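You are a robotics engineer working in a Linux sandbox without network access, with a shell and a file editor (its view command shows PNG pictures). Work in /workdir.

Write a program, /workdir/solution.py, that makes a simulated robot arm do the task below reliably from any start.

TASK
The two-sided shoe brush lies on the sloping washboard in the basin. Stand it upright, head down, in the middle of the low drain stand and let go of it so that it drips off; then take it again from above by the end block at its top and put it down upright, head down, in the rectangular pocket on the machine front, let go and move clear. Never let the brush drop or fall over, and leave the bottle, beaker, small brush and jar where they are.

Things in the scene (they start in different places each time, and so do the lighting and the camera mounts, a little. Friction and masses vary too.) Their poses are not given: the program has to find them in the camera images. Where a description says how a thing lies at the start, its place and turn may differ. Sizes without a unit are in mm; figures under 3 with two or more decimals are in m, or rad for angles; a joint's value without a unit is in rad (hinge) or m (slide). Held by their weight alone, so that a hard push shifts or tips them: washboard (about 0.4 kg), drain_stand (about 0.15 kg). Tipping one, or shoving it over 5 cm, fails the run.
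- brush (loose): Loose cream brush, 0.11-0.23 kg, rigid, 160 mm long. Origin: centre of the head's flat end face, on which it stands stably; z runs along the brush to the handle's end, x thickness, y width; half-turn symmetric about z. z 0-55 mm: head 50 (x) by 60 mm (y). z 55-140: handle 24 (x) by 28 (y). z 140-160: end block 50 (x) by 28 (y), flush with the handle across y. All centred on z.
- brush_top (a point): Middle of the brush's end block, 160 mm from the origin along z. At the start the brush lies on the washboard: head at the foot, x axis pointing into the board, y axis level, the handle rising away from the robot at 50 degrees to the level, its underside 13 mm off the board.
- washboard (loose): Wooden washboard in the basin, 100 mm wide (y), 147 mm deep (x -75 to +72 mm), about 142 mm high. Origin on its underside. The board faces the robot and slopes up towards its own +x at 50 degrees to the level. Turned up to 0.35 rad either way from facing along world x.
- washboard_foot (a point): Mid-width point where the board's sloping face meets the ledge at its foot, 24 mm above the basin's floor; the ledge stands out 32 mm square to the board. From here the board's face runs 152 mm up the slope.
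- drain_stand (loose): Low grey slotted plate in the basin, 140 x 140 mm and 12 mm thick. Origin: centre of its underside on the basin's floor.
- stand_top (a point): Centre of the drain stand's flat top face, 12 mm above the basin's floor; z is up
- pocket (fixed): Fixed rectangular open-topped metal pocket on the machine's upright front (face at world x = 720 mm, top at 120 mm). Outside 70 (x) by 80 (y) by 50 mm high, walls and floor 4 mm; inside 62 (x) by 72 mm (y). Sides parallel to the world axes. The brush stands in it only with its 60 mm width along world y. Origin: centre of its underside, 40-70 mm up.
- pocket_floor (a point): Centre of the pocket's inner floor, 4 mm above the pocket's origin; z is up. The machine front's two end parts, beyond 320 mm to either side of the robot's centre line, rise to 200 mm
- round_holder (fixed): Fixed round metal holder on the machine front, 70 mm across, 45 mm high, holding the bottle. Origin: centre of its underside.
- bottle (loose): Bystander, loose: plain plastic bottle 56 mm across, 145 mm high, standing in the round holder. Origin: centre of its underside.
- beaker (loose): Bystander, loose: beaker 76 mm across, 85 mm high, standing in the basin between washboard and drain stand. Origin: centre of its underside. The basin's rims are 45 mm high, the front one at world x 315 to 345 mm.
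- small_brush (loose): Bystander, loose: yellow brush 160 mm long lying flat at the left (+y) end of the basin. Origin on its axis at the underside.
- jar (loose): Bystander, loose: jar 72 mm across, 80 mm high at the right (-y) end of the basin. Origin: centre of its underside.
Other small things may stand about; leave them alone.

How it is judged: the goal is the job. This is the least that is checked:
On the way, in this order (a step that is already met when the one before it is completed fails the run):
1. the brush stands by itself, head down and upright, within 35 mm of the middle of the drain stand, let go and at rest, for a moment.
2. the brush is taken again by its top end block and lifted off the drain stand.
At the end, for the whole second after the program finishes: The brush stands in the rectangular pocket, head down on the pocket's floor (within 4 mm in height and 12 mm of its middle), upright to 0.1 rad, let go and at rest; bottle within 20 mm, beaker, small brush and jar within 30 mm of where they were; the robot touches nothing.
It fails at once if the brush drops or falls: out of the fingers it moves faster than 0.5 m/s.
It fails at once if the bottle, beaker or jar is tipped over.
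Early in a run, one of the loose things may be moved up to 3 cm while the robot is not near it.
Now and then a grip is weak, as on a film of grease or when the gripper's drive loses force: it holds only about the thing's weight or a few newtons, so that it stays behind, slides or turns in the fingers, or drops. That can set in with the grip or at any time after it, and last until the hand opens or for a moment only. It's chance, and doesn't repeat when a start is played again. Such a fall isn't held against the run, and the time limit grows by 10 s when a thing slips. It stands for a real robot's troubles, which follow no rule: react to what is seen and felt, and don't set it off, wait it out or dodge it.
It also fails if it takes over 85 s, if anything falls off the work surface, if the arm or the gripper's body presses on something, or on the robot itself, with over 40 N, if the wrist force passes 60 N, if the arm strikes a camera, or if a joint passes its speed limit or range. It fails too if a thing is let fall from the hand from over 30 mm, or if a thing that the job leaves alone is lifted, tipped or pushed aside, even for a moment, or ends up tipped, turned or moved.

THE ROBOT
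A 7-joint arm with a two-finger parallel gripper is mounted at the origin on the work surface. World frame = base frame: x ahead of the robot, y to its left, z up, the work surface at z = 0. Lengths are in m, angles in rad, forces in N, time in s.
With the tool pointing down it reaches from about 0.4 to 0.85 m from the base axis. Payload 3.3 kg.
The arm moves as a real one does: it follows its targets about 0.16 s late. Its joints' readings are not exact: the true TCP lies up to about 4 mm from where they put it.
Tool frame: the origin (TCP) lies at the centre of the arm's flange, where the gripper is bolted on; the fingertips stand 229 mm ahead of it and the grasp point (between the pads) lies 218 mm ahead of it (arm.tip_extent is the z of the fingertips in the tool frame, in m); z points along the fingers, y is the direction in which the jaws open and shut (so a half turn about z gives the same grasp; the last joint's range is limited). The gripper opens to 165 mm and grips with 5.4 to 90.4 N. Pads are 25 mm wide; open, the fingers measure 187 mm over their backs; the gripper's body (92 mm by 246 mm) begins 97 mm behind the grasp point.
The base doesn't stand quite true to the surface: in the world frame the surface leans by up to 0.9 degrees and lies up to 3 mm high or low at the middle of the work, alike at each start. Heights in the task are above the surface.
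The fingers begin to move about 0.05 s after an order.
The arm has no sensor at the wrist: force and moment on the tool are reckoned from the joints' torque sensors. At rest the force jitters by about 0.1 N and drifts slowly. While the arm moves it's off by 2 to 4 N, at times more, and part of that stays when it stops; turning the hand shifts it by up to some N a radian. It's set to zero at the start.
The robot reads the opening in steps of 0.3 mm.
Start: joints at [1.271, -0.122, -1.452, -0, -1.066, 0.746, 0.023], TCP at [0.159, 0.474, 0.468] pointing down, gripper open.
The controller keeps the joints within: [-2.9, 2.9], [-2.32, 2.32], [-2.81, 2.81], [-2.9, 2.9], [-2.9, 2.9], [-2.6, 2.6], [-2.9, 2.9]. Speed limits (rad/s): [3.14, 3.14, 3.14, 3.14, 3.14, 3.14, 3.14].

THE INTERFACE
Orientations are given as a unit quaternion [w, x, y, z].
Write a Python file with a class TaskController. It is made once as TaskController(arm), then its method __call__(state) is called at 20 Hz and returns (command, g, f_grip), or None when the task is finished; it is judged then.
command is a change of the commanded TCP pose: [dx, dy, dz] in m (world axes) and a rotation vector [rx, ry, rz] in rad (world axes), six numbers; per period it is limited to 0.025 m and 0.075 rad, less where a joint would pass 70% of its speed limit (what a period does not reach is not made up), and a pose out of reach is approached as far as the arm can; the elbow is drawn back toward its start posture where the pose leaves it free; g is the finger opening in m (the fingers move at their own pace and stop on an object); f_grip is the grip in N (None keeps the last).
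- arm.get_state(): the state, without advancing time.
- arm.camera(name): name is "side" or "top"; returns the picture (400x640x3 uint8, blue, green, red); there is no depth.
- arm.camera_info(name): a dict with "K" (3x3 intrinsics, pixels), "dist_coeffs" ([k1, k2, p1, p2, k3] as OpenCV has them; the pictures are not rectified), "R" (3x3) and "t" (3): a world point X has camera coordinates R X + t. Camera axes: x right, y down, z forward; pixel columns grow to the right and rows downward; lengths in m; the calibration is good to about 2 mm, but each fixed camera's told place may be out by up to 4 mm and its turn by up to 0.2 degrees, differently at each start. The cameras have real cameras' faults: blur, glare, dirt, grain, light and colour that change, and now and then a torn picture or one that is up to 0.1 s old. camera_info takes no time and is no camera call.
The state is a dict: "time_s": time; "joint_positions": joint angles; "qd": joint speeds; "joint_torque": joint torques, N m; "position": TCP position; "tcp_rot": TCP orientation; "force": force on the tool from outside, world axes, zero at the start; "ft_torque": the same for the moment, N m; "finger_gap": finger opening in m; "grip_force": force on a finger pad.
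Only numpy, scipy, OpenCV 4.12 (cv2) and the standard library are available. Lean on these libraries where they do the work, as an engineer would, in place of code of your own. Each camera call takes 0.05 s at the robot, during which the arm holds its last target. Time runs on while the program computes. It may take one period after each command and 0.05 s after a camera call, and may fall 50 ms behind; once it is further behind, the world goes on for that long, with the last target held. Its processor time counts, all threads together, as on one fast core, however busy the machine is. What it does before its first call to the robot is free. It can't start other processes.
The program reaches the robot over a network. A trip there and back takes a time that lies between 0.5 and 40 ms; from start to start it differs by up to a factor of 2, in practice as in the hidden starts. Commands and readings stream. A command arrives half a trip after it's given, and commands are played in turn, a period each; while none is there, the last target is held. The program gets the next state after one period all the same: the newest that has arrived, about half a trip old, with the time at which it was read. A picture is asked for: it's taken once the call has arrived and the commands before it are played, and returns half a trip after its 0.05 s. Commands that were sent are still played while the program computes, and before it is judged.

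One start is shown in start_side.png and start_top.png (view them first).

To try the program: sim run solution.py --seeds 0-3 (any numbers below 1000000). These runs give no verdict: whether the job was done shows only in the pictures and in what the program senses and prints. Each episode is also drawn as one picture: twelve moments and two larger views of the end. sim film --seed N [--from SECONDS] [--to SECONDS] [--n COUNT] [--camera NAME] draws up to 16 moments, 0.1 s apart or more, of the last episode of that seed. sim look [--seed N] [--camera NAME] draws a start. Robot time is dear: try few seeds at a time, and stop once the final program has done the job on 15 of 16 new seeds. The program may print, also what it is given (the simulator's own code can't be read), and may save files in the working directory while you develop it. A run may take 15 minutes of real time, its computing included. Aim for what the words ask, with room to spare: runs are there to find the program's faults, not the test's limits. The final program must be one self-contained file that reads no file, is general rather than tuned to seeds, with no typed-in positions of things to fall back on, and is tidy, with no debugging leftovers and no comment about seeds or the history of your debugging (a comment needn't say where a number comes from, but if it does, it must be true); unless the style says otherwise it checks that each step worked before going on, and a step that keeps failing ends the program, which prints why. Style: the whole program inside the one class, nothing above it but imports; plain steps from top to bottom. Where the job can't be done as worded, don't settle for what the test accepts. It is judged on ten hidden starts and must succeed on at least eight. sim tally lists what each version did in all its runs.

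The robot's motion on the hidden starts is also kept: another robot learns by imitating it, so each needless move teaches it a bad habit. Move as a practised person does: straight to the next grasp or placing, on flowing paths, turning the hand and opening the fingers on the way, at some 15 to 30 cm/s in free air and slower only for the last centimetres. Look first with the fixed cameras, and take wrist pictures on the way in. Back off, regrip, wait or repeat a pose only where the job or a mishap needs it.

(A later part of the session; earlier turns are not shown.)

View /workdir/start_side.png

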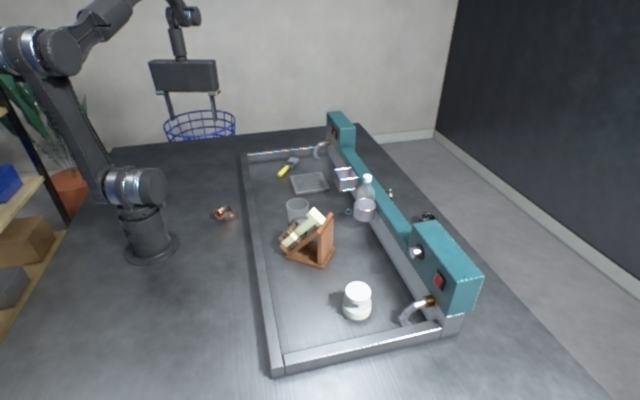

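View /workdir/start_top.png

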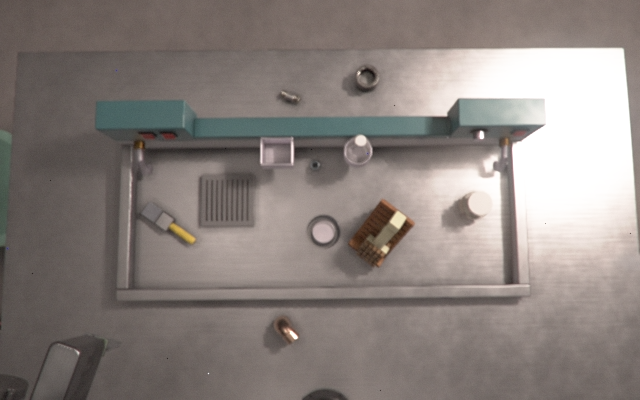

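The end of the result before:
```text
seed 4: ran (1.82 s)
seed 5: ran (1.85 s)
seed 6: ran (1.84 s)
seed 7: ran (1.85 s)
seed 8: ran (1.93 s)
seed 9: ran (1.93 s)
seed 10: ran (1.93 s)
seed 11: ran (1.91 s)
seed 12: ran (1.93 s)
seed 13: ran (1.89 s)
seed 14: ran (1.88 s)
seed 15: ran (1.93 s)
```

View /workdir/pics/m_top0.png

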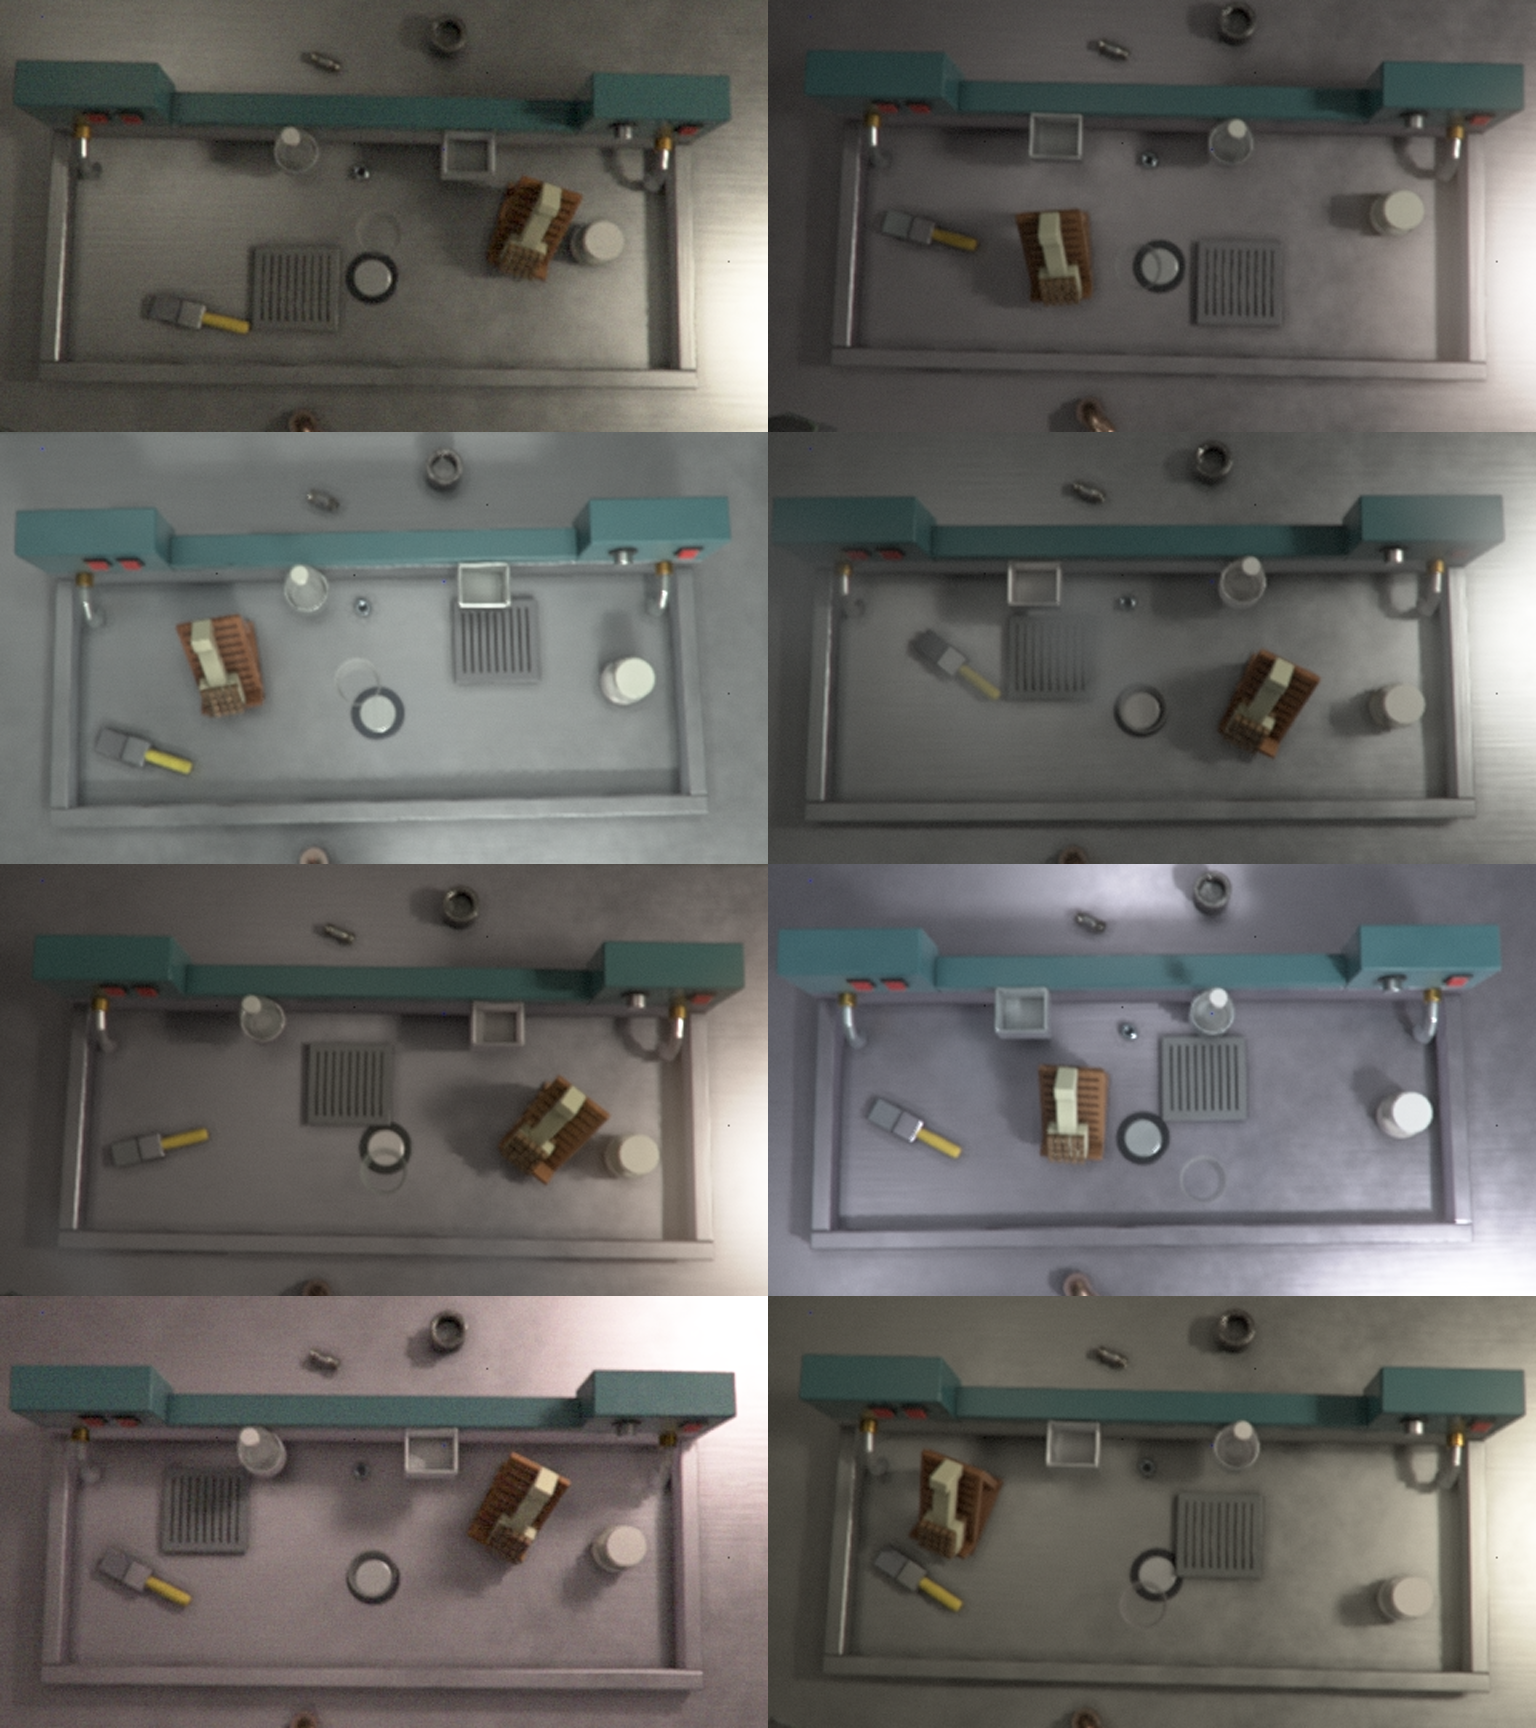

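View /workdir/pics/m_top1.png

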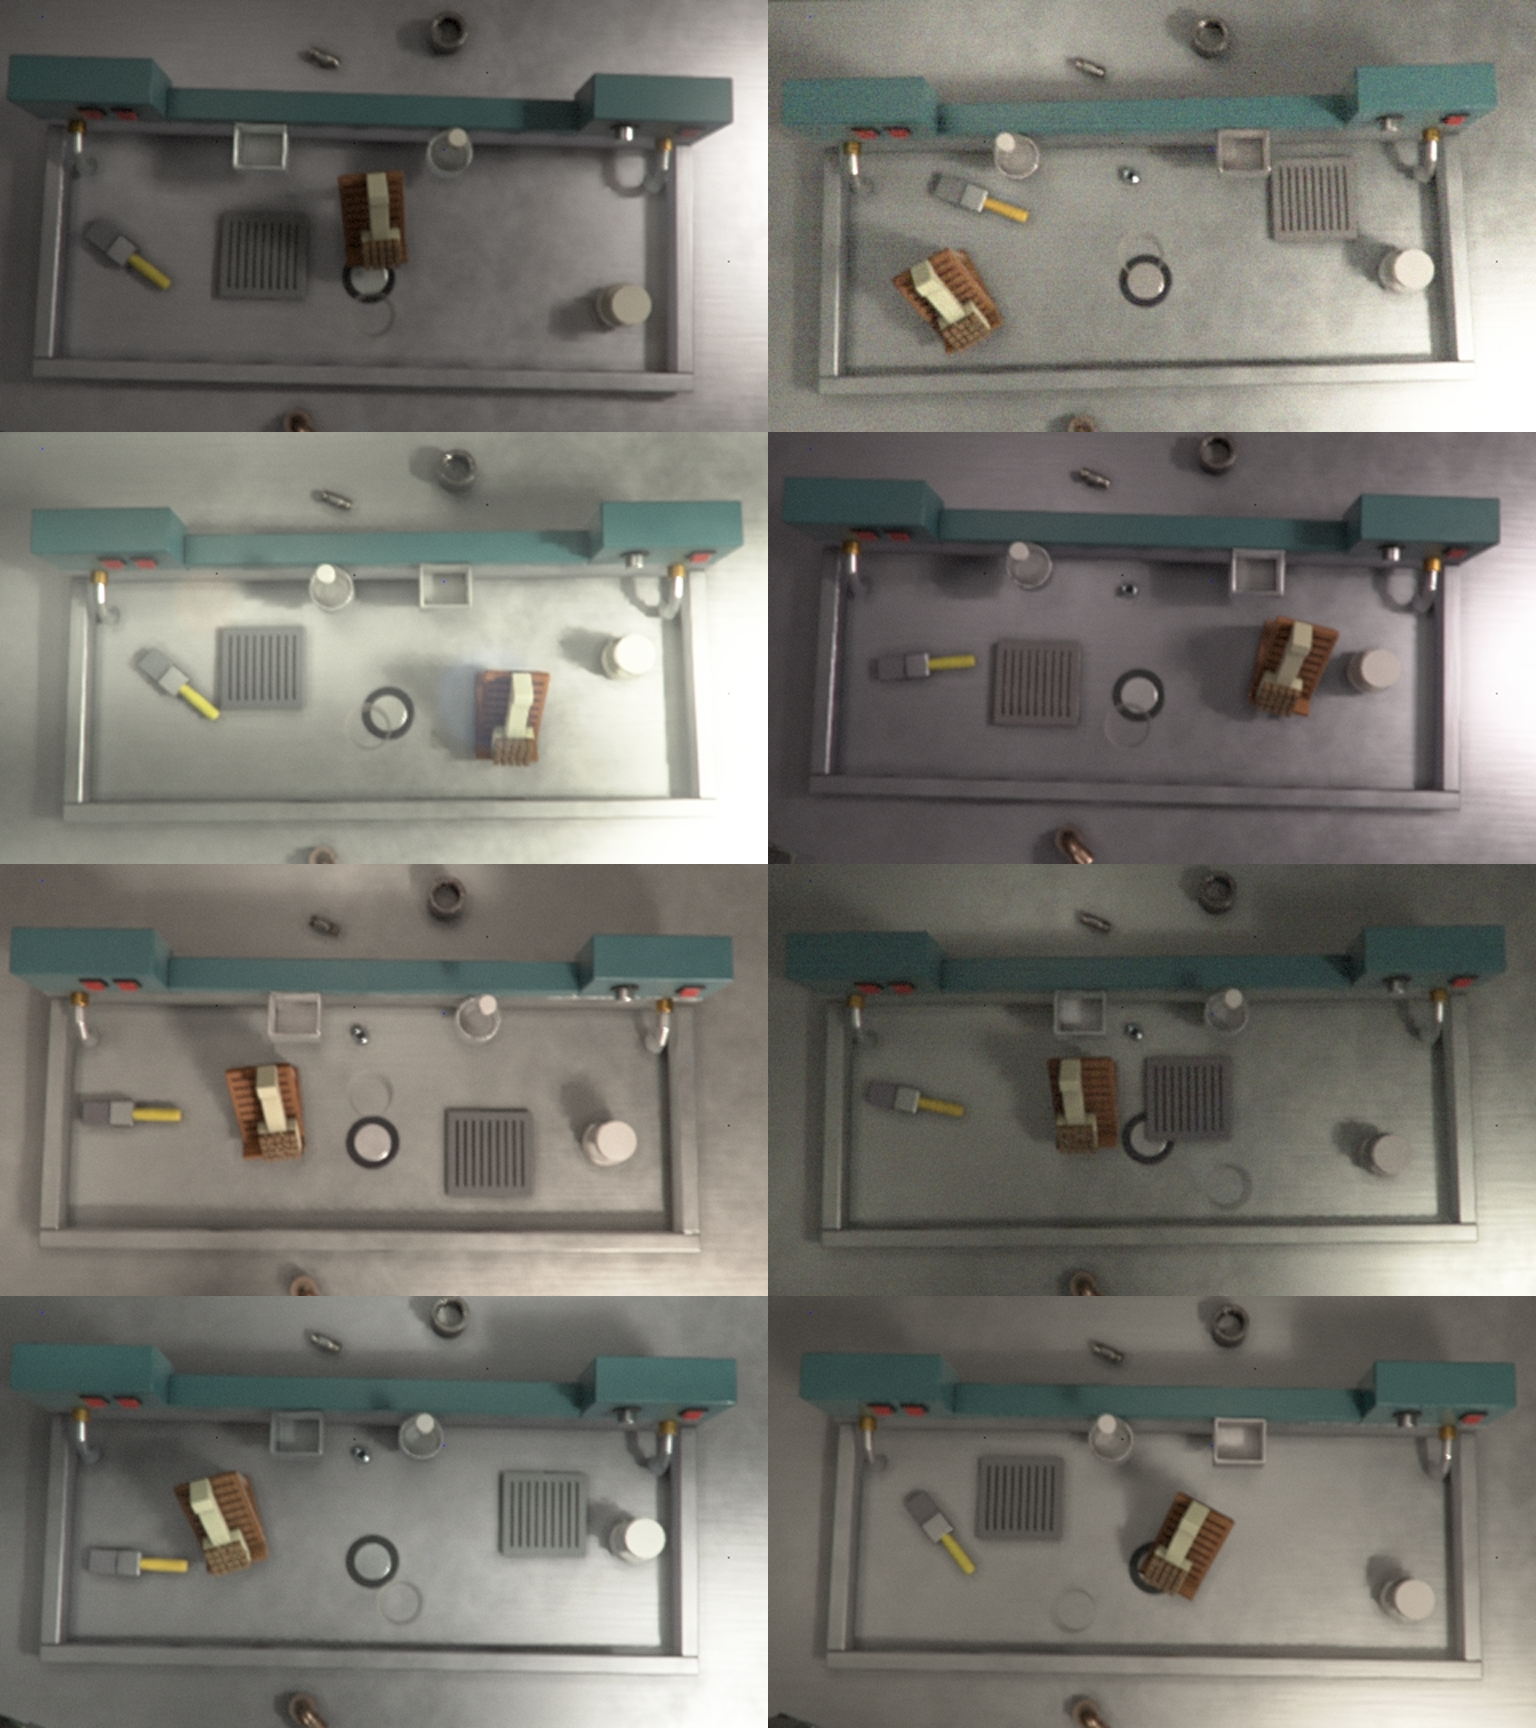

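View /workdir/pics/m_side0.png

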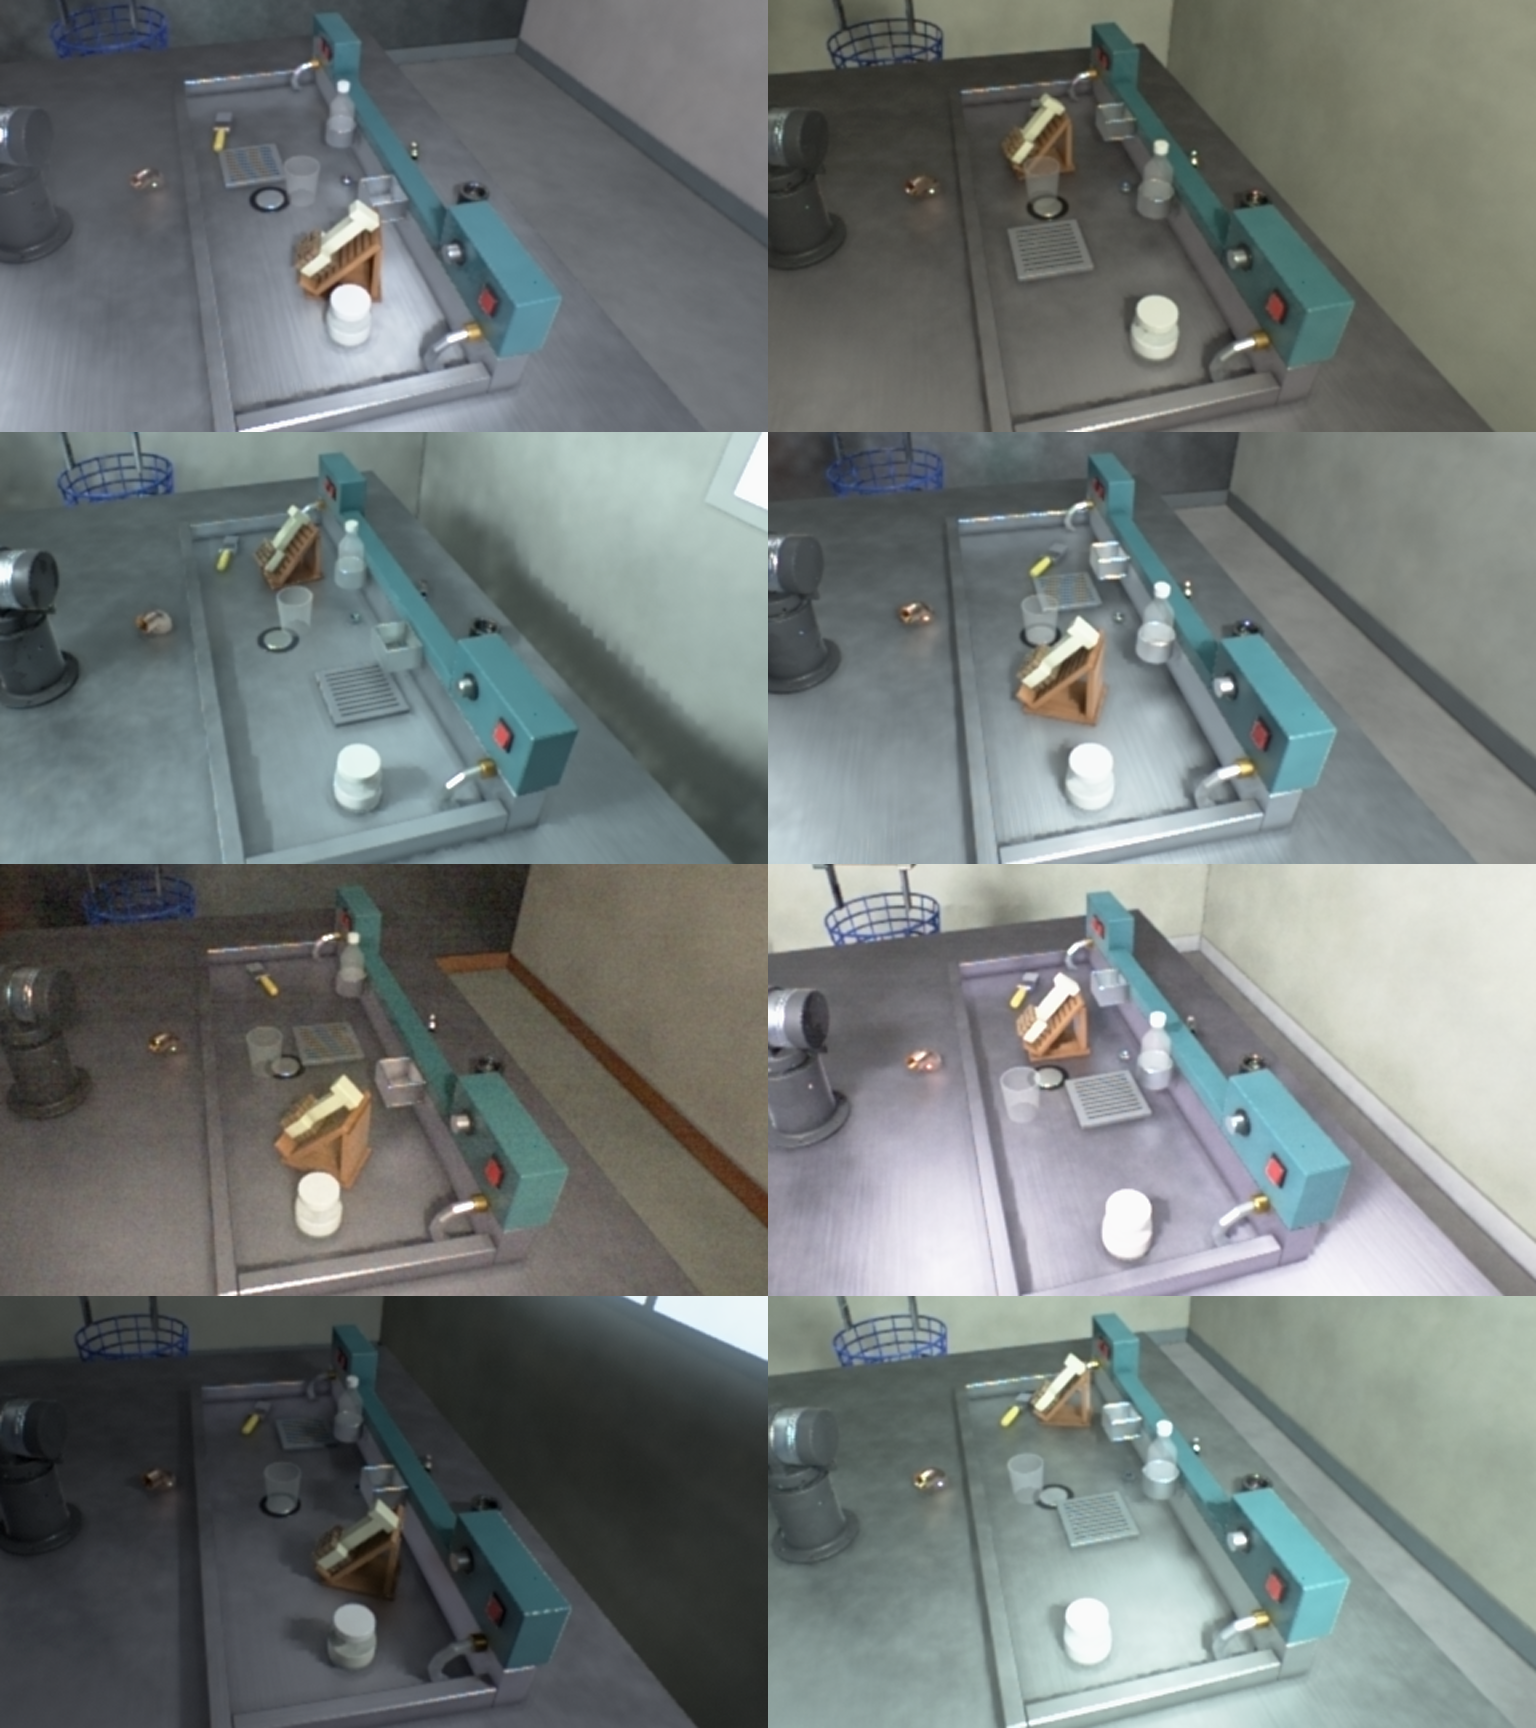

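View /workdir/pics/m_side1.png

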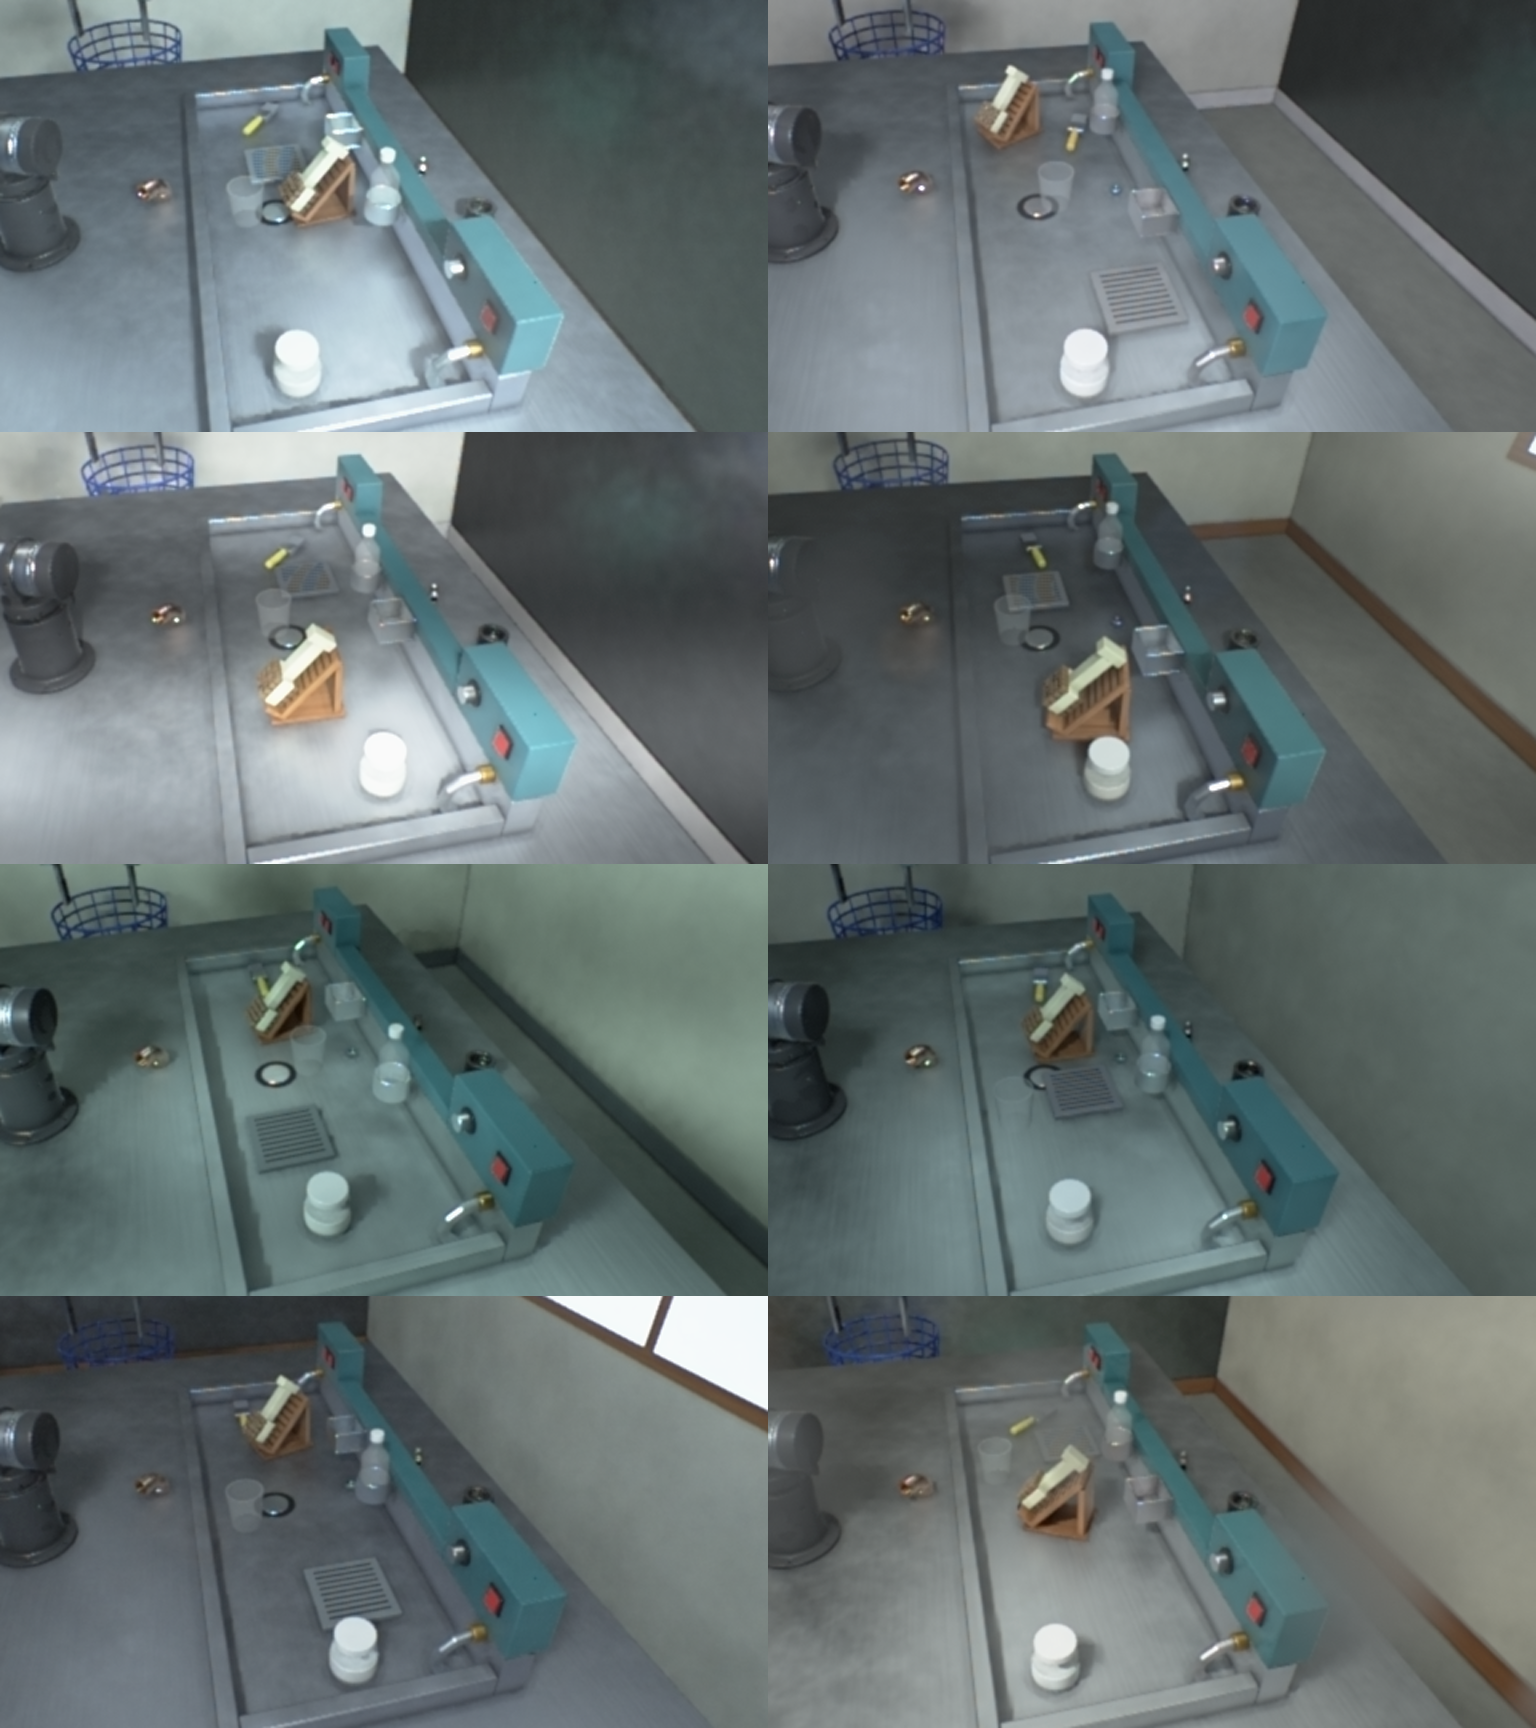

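```bash
cd /workdir; cat > v2.py <<'E'
import pickle,cv2,numpy as np
rows=[]
for k,(tx,ty),(sx,sy) in[(3,(403,231),(313,250)),(5,(282,216),(310,197)),(10,(410,237),(320,252))]:
    d=pickle.load(open(f'data/p{k}.pkl','rb'))
    r=[]
    for c,x,y in(('top',tx,ty),('side',sx,sy)):
        i=np.mean(d[c],0).astype(np.uint8)
        r.append(cv2.resize(i[y-45:y+45,x-55:x+55],None,fx=6,fy=6,interpolation=cv2.INTER_CUBIC))
    rows.append(np.hstack(r))
cv2.imwrite('pics/z.png',np.vstack(rows))
for c in('top','side'):
    i=d['info'][c];print(-i['R'].T@i['t'])
E
python3 v2.py
```

View /workdir/pics/z.png

```text
[ 0.39837651 -0.01367429  1.37076766]
[ 0.33940642 -0.95216602  0.78519199]
```

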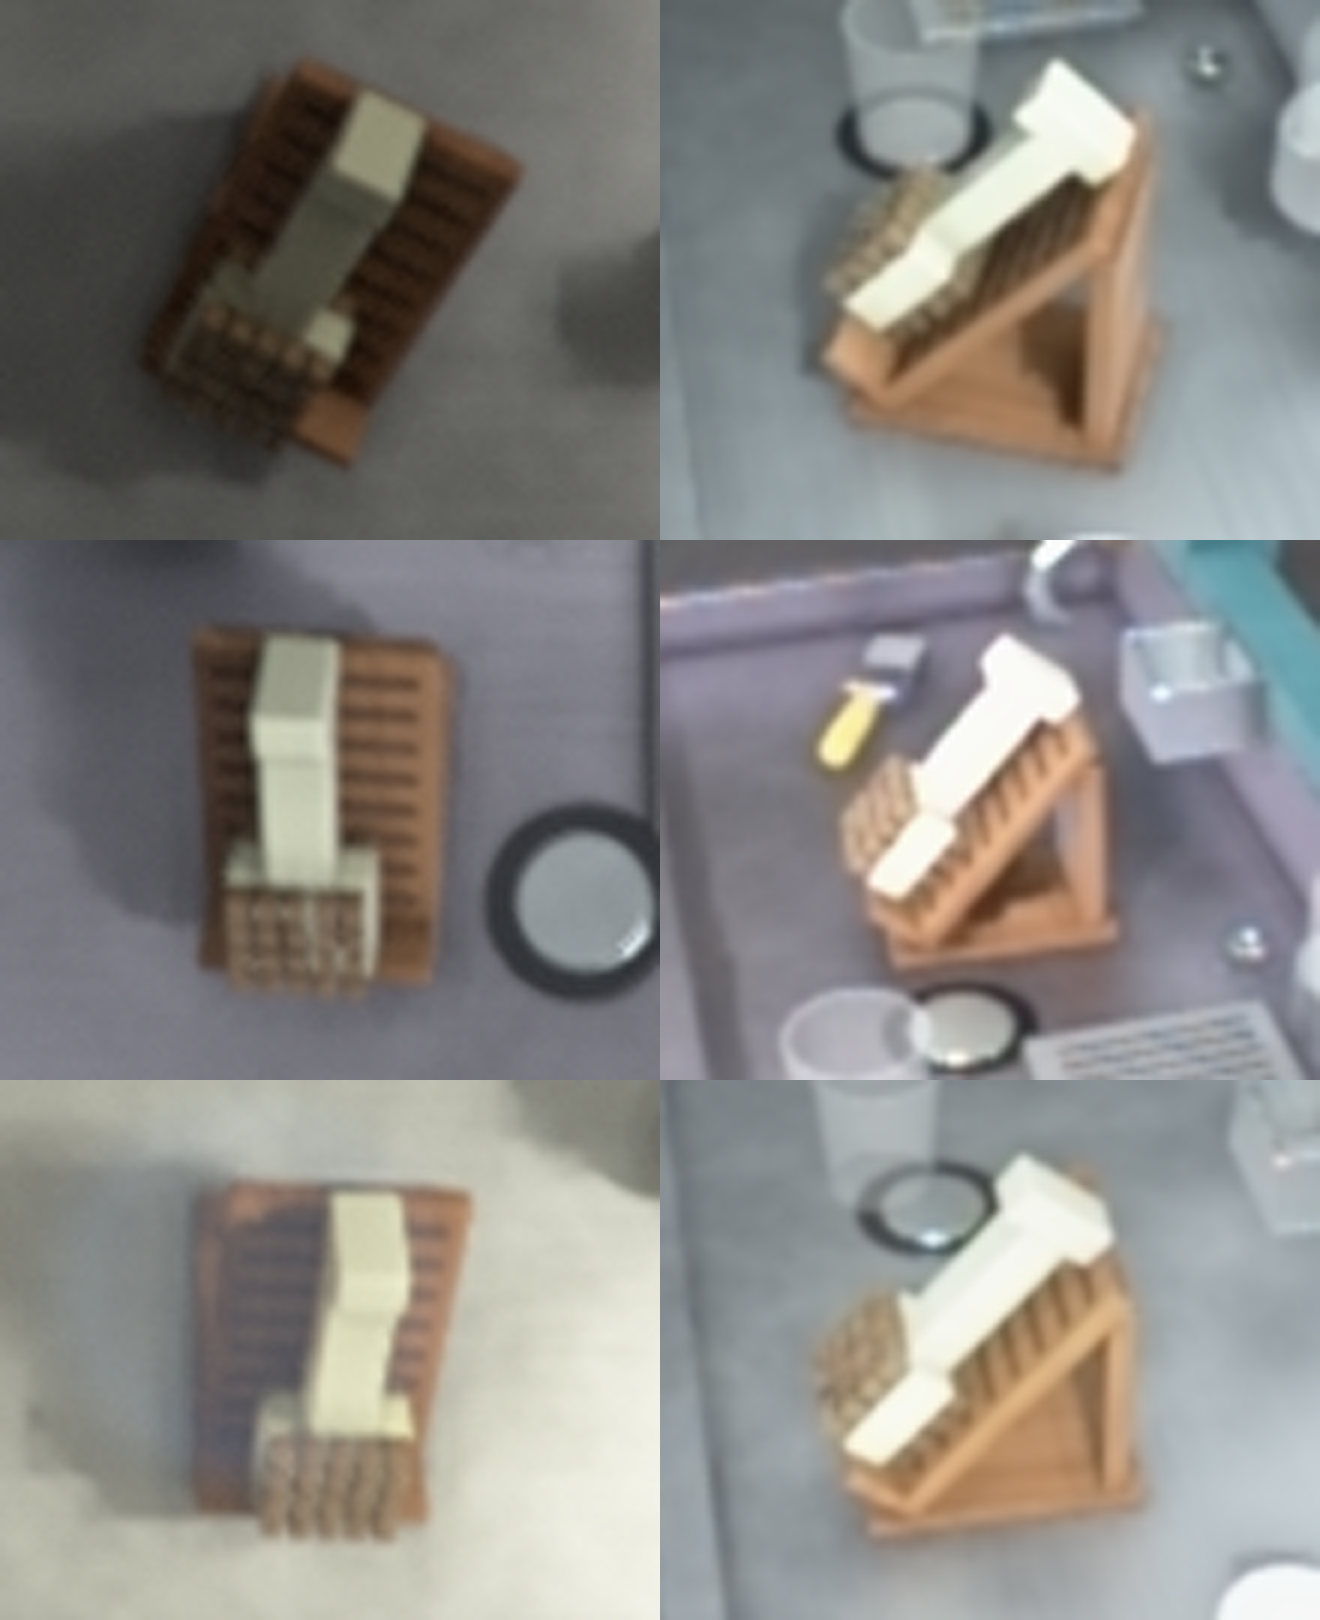

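```bash
cd /workdir; cat > v3.py <<'E'
import pickle,cv2,numpy as np
d=pickle.load(open('data/p12.pkl','rb'))
L=[((.72,-.32,.12),(.72,.32,.12)),((.315,-.5,.045),(.315,.5,.045)),((.345,-.5,.045),(.345,.5,.045)),((.72,-.5,0),(.72,.5,0))]
for s in(1,-1):
    L+=[((.72,s*.32,.12),(.72,s*.32,.2)),((.72,s*.32,.2),(.72,s*.5,.2)),((.72,s*.32,.2),(.78,s*.32,.2))]
out=[]
for c in('top','side'):
    i=d['info'][c]; im=cv2.undistort(np.mean(d[c],0).astype(np.uint8),i['K'],i['dist_coeffs'])
    S=3.4;x0,y0=(90,70) if c=='top' else (130,100)
    im=cv2.resize(im,None,fx=S,fy=S,interpolation=cv2.INTER_CUBIC)
    for a,b in L:
        for u in np.linspace(0,1,12):
            p=i['K']@(i['R']@(np.array(a)*(1-u)+u*np.array(b))+i['t']);p=(p[:2]/p[2]+.5)*S-.5
            cv2.circle(im,tuple(int(round(v)) for v in p),1,(0,0,255),-1)
    out.append(im[int(y0*S):int(y0*S)+950,int(x0*S):int(x0*S)+1600])
cv2.imwrite('pics/z.png',np.vstack(out))
E
python3 v3.py
```

View /workdir/pics/z.png

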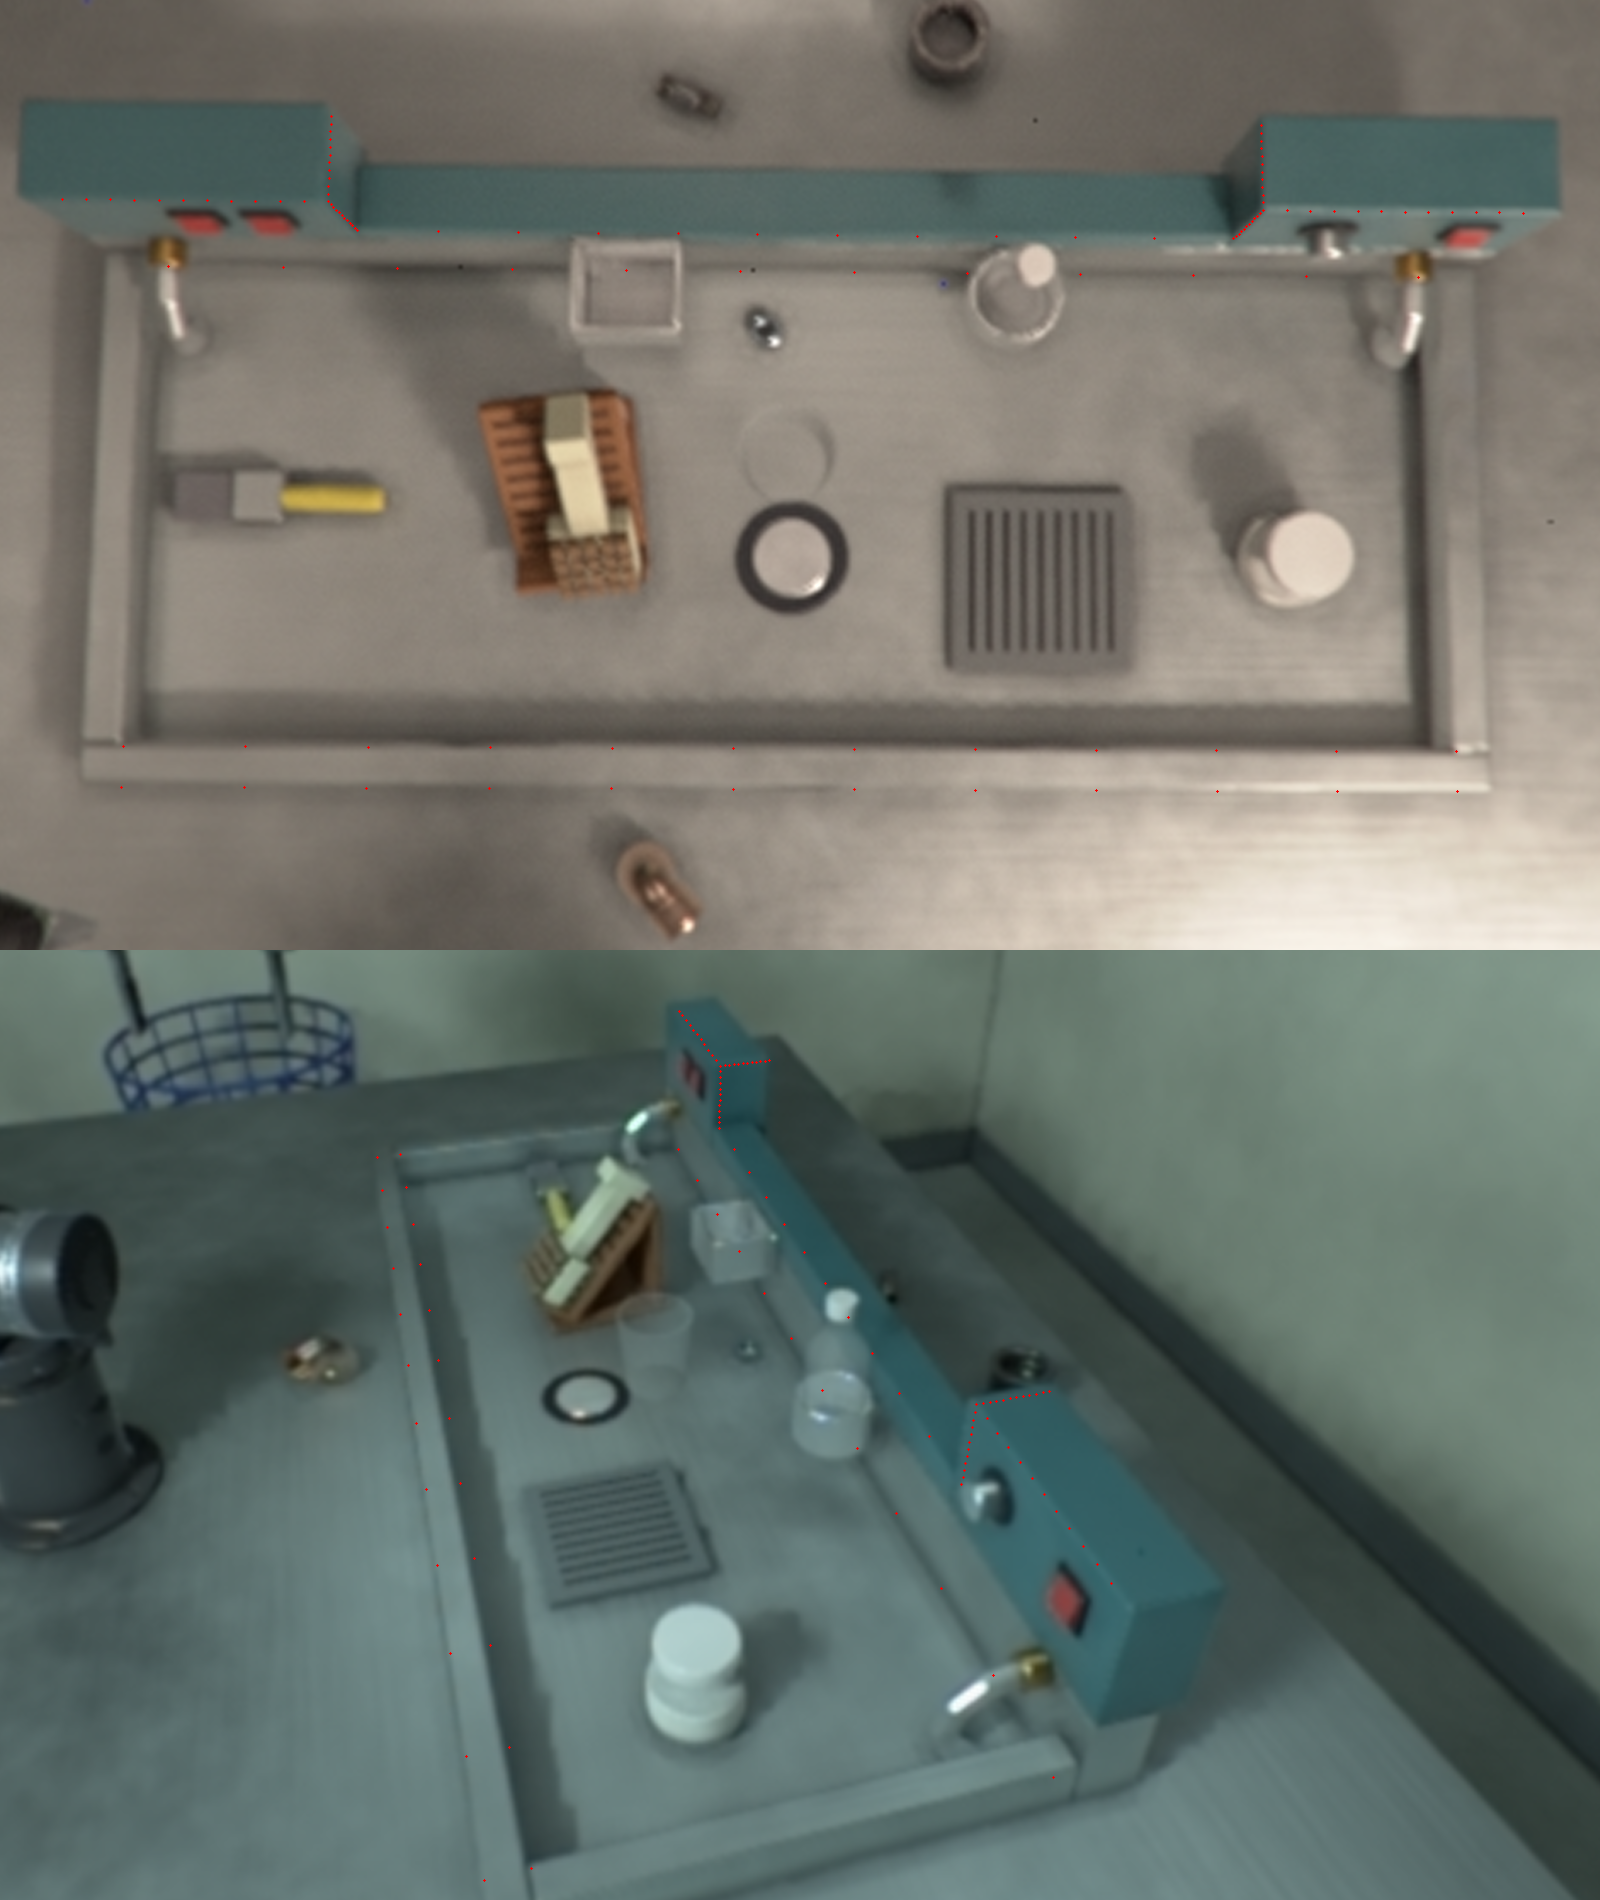

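```bash
cd /workdir; cat > ex.py <<'E'
import pickle,cv2,numpy as np
from scipy.optimize import least_squares
from scipy.spatial.transform import Rotation as Rot
def view(d,c):
    i=d['info'][c]; im=cv2.undistort(np.median(d[c][:3],0).astype(np.float32),i['K'],i['dist_coeffs'])
    M=np.array([[1/3,1/3,1/3],[0,-1,1],[-1,1,0]],np.float32)
    return dict(K=i['K'],R=i['R'],t=i['t'],im=im,f=cv2.transform(im,M))
def proj(v,P):
    p=(P@v['R'].T+v['t'])@v['K'].T; return p[...,:2]/p[...,2:]
def match(v,a,b,reach):
    m=(a+b)/2;d=b-a;n=d[:,::-1]*[1,-1]/np.linalg.norm(d,axis=1)[:,None]
    s=np.arange(-reach-1,reach+1.01,.25)
    g=m[:,None,None]+np.linspace(-.4,.4,5)[None,:,None,None]*d[:,None,None]+s[None,None,:,None]*n[:,None,None]
    g=g.reshape(-1,len(s),2).astype(np.float32)
    p=cv2.remap(v['f'],g,None,cv2.INTER_CUBIC).reshape(len(m),5,len(s),3).mean(1)
    e=np.linalg.norm(p[:,4:]-p[:,:-4],axis=2);s=s[2:-2]
    k=e.argmax(1);w=np.clip(e-.7*e.max(1)[:,None],0,None)*(abs(s-s[k][:,None])<1.3)
    return m+n*((w*s).sum(1)/w.sum(1))[:,None],n,e.max(1)
def edges(g,c):
    xb,ye,xb2=g[:3]
    L=[((xb,-.29,.12),(xb,.29,.12),16),((.315,-.45,.045),(.315,.45,.045),14),((.345,-.45,.045),(.345,.45,.045),14)]
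    for s in(1,-1):
        L+=[((xb2,s*.33,.2),(xb2,s*.52,.2),8)]
        if c=='top' or s==1: L+=[((.725,s*ye,.2),(.775,s*ye,.2),4)]
        if c=='top': L+=[((xb2,s*.32,.13),(xb2,s*.32,.19),2),((.725,s*.32,.2),(.775,s*.32,.2),3),((.72,s*.33,.2),(.72,s*.52,.2),6)]
    if c=='side': L+=[((.725,-.32,.2),(.775,-.32,.2),4),((.72,ye,.13),(.72,ye,.19),3),((xb2,.32,.13),(xb2,.32,.19),3),((xb2,-ye,.11),(xb2,-ye,.19),3),((.725,-ye,.2),(.775,-ye,.2),4),((.72,-.33,.2),(.72,-.52,.2),6)]
    A=[];B=[]
    for a,b,n in L:
        p=np.linspace(a,b,n+1);A+=list(p[:-1]);B+=list(p[1:])
    E=np.stack([A,B],1)
    return (E-[.55,0,0])@Rot.from_rotvec([g[3],g[4],0]).as_matrix().T+[.55,0,g[5]]
if __name__=='__main__':
    V=[(c,view(pickle.load(open(f'data/p{k}.pkl','rb')),c)) for k in range(16) for c in('top','side')]
    x=np.r_[.78,.53,.78,0,0,0,np.zeros(32*6)]
    def pr(x,j):
        c,v=V[j];u=x[6+6*j:12+6*j];C=-v['R'].T@v['t']
        return proj(v,(edges(x,c)-C)@Rot.from_rotvec(u[3:]).as_matrix().T+C+u[:3])
    from scipy.sparse import lil_matrix
    for reach in(4,2.5,2):
        Ms=[match(V[j][1],*pr(x,j).transpose(1,0,2),reach) for j in range(32)]
        def res(x): return np.concatenate([np.r_[((pr(x,j).mean(1)-Ms[j][0])*Ms[j][1]).sum(1)/.4,x[6+6*j:12+6*j]/[.002,.002,.002,.002,.002,.002]] for j in range(32)])
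        S=lil_matrix((len(res(x)),len(x)));S[:,:6]=1;o=0
        for j in range(32): n=len(Ms[j][0])+6;S[o:o+n,6+6*j:12+6*j]=1;o+=n
        r=least_squares(res,x,loss='soft_l1',jac_sparsity=S,x_scale=.002,max_nfev=15);x=r.x
        print(x[:6].round(4),np.median(abs(r.fun))*.4)
    for j in range(32):
        c,v=V[j];u=x[6+6*j:12+6*j];C=-v['R'].T@v['t'];P=np.array([.6,0,.1])
        print(c,(u*1000).round(1),(proj(v,(P-C)@Rot.from_rotvec(u[3:]).as_matrix().T+C+u[:3])-proj(v,P)).round(2))
    for o in(0,1): print(np.median([((pr(x,j).mean(1)-Ms[j][0])*Ms[j][1]).sum(1) for j in range(o,32,2)],0).round(1))
E
time python3 ex.py
```

```text
[ 7.691e-01  5.265e-01  7.880e-01 -6.000e-04 -1.900e-02  2.700e-03] 0.31219379764526173
[ 0.7679  0.526   0.7882 -0.0008 -0.0202  0.0034] 0.26789700308524783
[ 0.7679  0.5259  0.7882 -0.0008 -0.0199  0.0035] 0.26301984594459454
top [ 3.7 -0.   2.6  0.9 -1.9  0.5] [-0.41 -2.61]
side [ 2.3  0.2 -0.3 -2.1 -3.7  1.1] [1.17 0.31]
top [ 1.3 -0.9  1.2 -1.4 -0.6  0.7] [ 1.04 -0.88]
side [-0.3 -0.5 -0.1 -6.7 -1.8 -1.5] [1.03 2.27]
top [-0.2  5.3 -0.4  2.   1.7  0.3] [-3.11  1.04]
side [ 0.3 -2.8 -1.5 -3.6  0.5 -2. ] [0.98 2.11]
top [ 6.1  0.3  2.5  0.9  1.2 -1. ] [-0.53 -1.99]
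side [-0.7 -6.1  0.5 -1.8  0.1 -0.8] [0.55 1.54]
top [-0.1 -0.3 -2.3 -0.2  1.1 -2.6] [0.45 0.73]
side [-0.4 -5.6 -0.7 -1.5 -0.2  1.2] [-0.02  1.57]
top [-1.7 -0.3 -3.3  0.3 -1.9 -2. ] [ 0.11 -0.1 ]
side [-0.8 -5.1 -0.7 -0.4 -2.1  0.3] [0.55 0.99]
top [ 0.  -1.3  0.4 -0.5  0.3  3.3] [0.56 0.13]
side [ 1.9 -1.   2.8 -3.7 -1.3 -0.2] [1.12 0.6 ]
top [ 1.4 -1.7  0.5 -0.5  1.2  2.5] [0.74 0.07]
side [-0.2 -2.7  2.1 -4.1 -0.9  2.8] [-0.28  1.21]
top [ 2.8 -0.6  2.7 -0.2  1.1 -1.7] [ 0.48 -0.69]
side [ 0.2 -3.7  2.8 -7.1  0.  -0.9] [0.89 2.4 ]
top [ 0.9  0.8 -1.7  0.5 -4.2 -0.5] [-0.59 -2.37]
side [ 0.  -1.6 -4.6  0.1 -0.4  2.2] [-0.51  1.31]
top [-1.9 -0.3  0.5 -0.3  1.2  1.2] [0.17 1.32]
side [ 1.9 -5.2  1.7 -1.  -1.5  1.9] [0.7  0.59]
top [ 3.1 -0.5  0.2  0.3  1.1 -2.7] [ 0.27 -0.67]
side [-0.4 -0.7  2.8 -1.7 -0.2 -0.1] [0.1  0.01]
top [ 0.9  0.8 -1.5  1.1 -1.2 -1.4] [-0.77 -0.85]
side [ 1.8 -0.6 -0.8 -2.  -0.   6.3] [-1.17  0.87]
top [-0.4 -0.2  1.   0.8 -3.4  0.5] [-0.38 -1.62]
side [-0.4 -1.9 -1.6 -1.8 -0.4  0.5] [0.04 1.29]
top [-1.5  2.2  0.3  0.2 -0.1  2.9] [-1.2   0.52]
side [-0.  -3.8 -2.4 -2.2 -0.6  1.1] [0.15 1.9 ]
top [-1.   0.4 -0.3  1.2 -1.   1.9] [-0.93 -0.07]
side [ 0.2  0.1 -4.9 -0.7  0.7 -0.6] [0.06 1.51]
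[-0.2 -0.1 -0.1 -0.  -0.1  0.   0.  -0.  -0.   0.   0.  -0.1  0.1  0.
 -0.1 -0.   0.7  0.7  0.6  0.6  0.6  0.5  0.6  0.6  0.6  0.6  0.5  0.5
  0.5  0.5 -1.1 -1.  -1.  -0.8 -0.8 -0.7 -0.7 -0.9 -0.9 -0.7 -0.9 -0.8
 -0.9 -1.   0.   0.1  0.1  0.1  0.   0.   0.   0.   0.   0.1 -0.   0.2
 -0.2 -0.2  0.2 -1.1  0.2 -0.1 -1.  -2.2  0.6  0.4  0.   0.   0.  -0.1
 -0.  -0.1 -0.2 -0.1 -0.1 -0.1 -0.1 -0.2 -0.2  0.3  0.2 -0.   0.2  0.4
 -0.2  1.6 -0.7 -0.4  0.2  1.2]
[ 1.6  0.1 -0.1 -0.  -0.1  1.3 -0.  -0.1  0.   0.  -0.  -0.1 -0.1  0.
  0.   0.5  0.9  0.8  0.8  0.7  0.6  0.5  0.3  0.3  0.4  0.5  0.2  0.2
  0.1  0.1 -0.9 -0.8 -0.9 -0.8 -0.7 -0.7 -0.7 -0.6 -0.6 -0.7 -0.4 -0.6
 -0.1 -0.2 -0.   1.4  0.  -0.2 -0.2 -0.2 -0.2 -0.2  0.   0.   0.1  0.1
 -0.1 -0.1 -0.  -0.1  0.1  0.   0.1  0.1 -0.4 -0.5 -0.3 -0.3 -0.   0.1
  0.2 -0.2 -0.1 -0.1 -0.2  0.   0.1  0.9  0.9  0.8  0.6 -0.1  0.  -0.1
 -0.   0.1  0.2]

real	0m11.861s
user	0m10.939s
sys	0m1.776s
```

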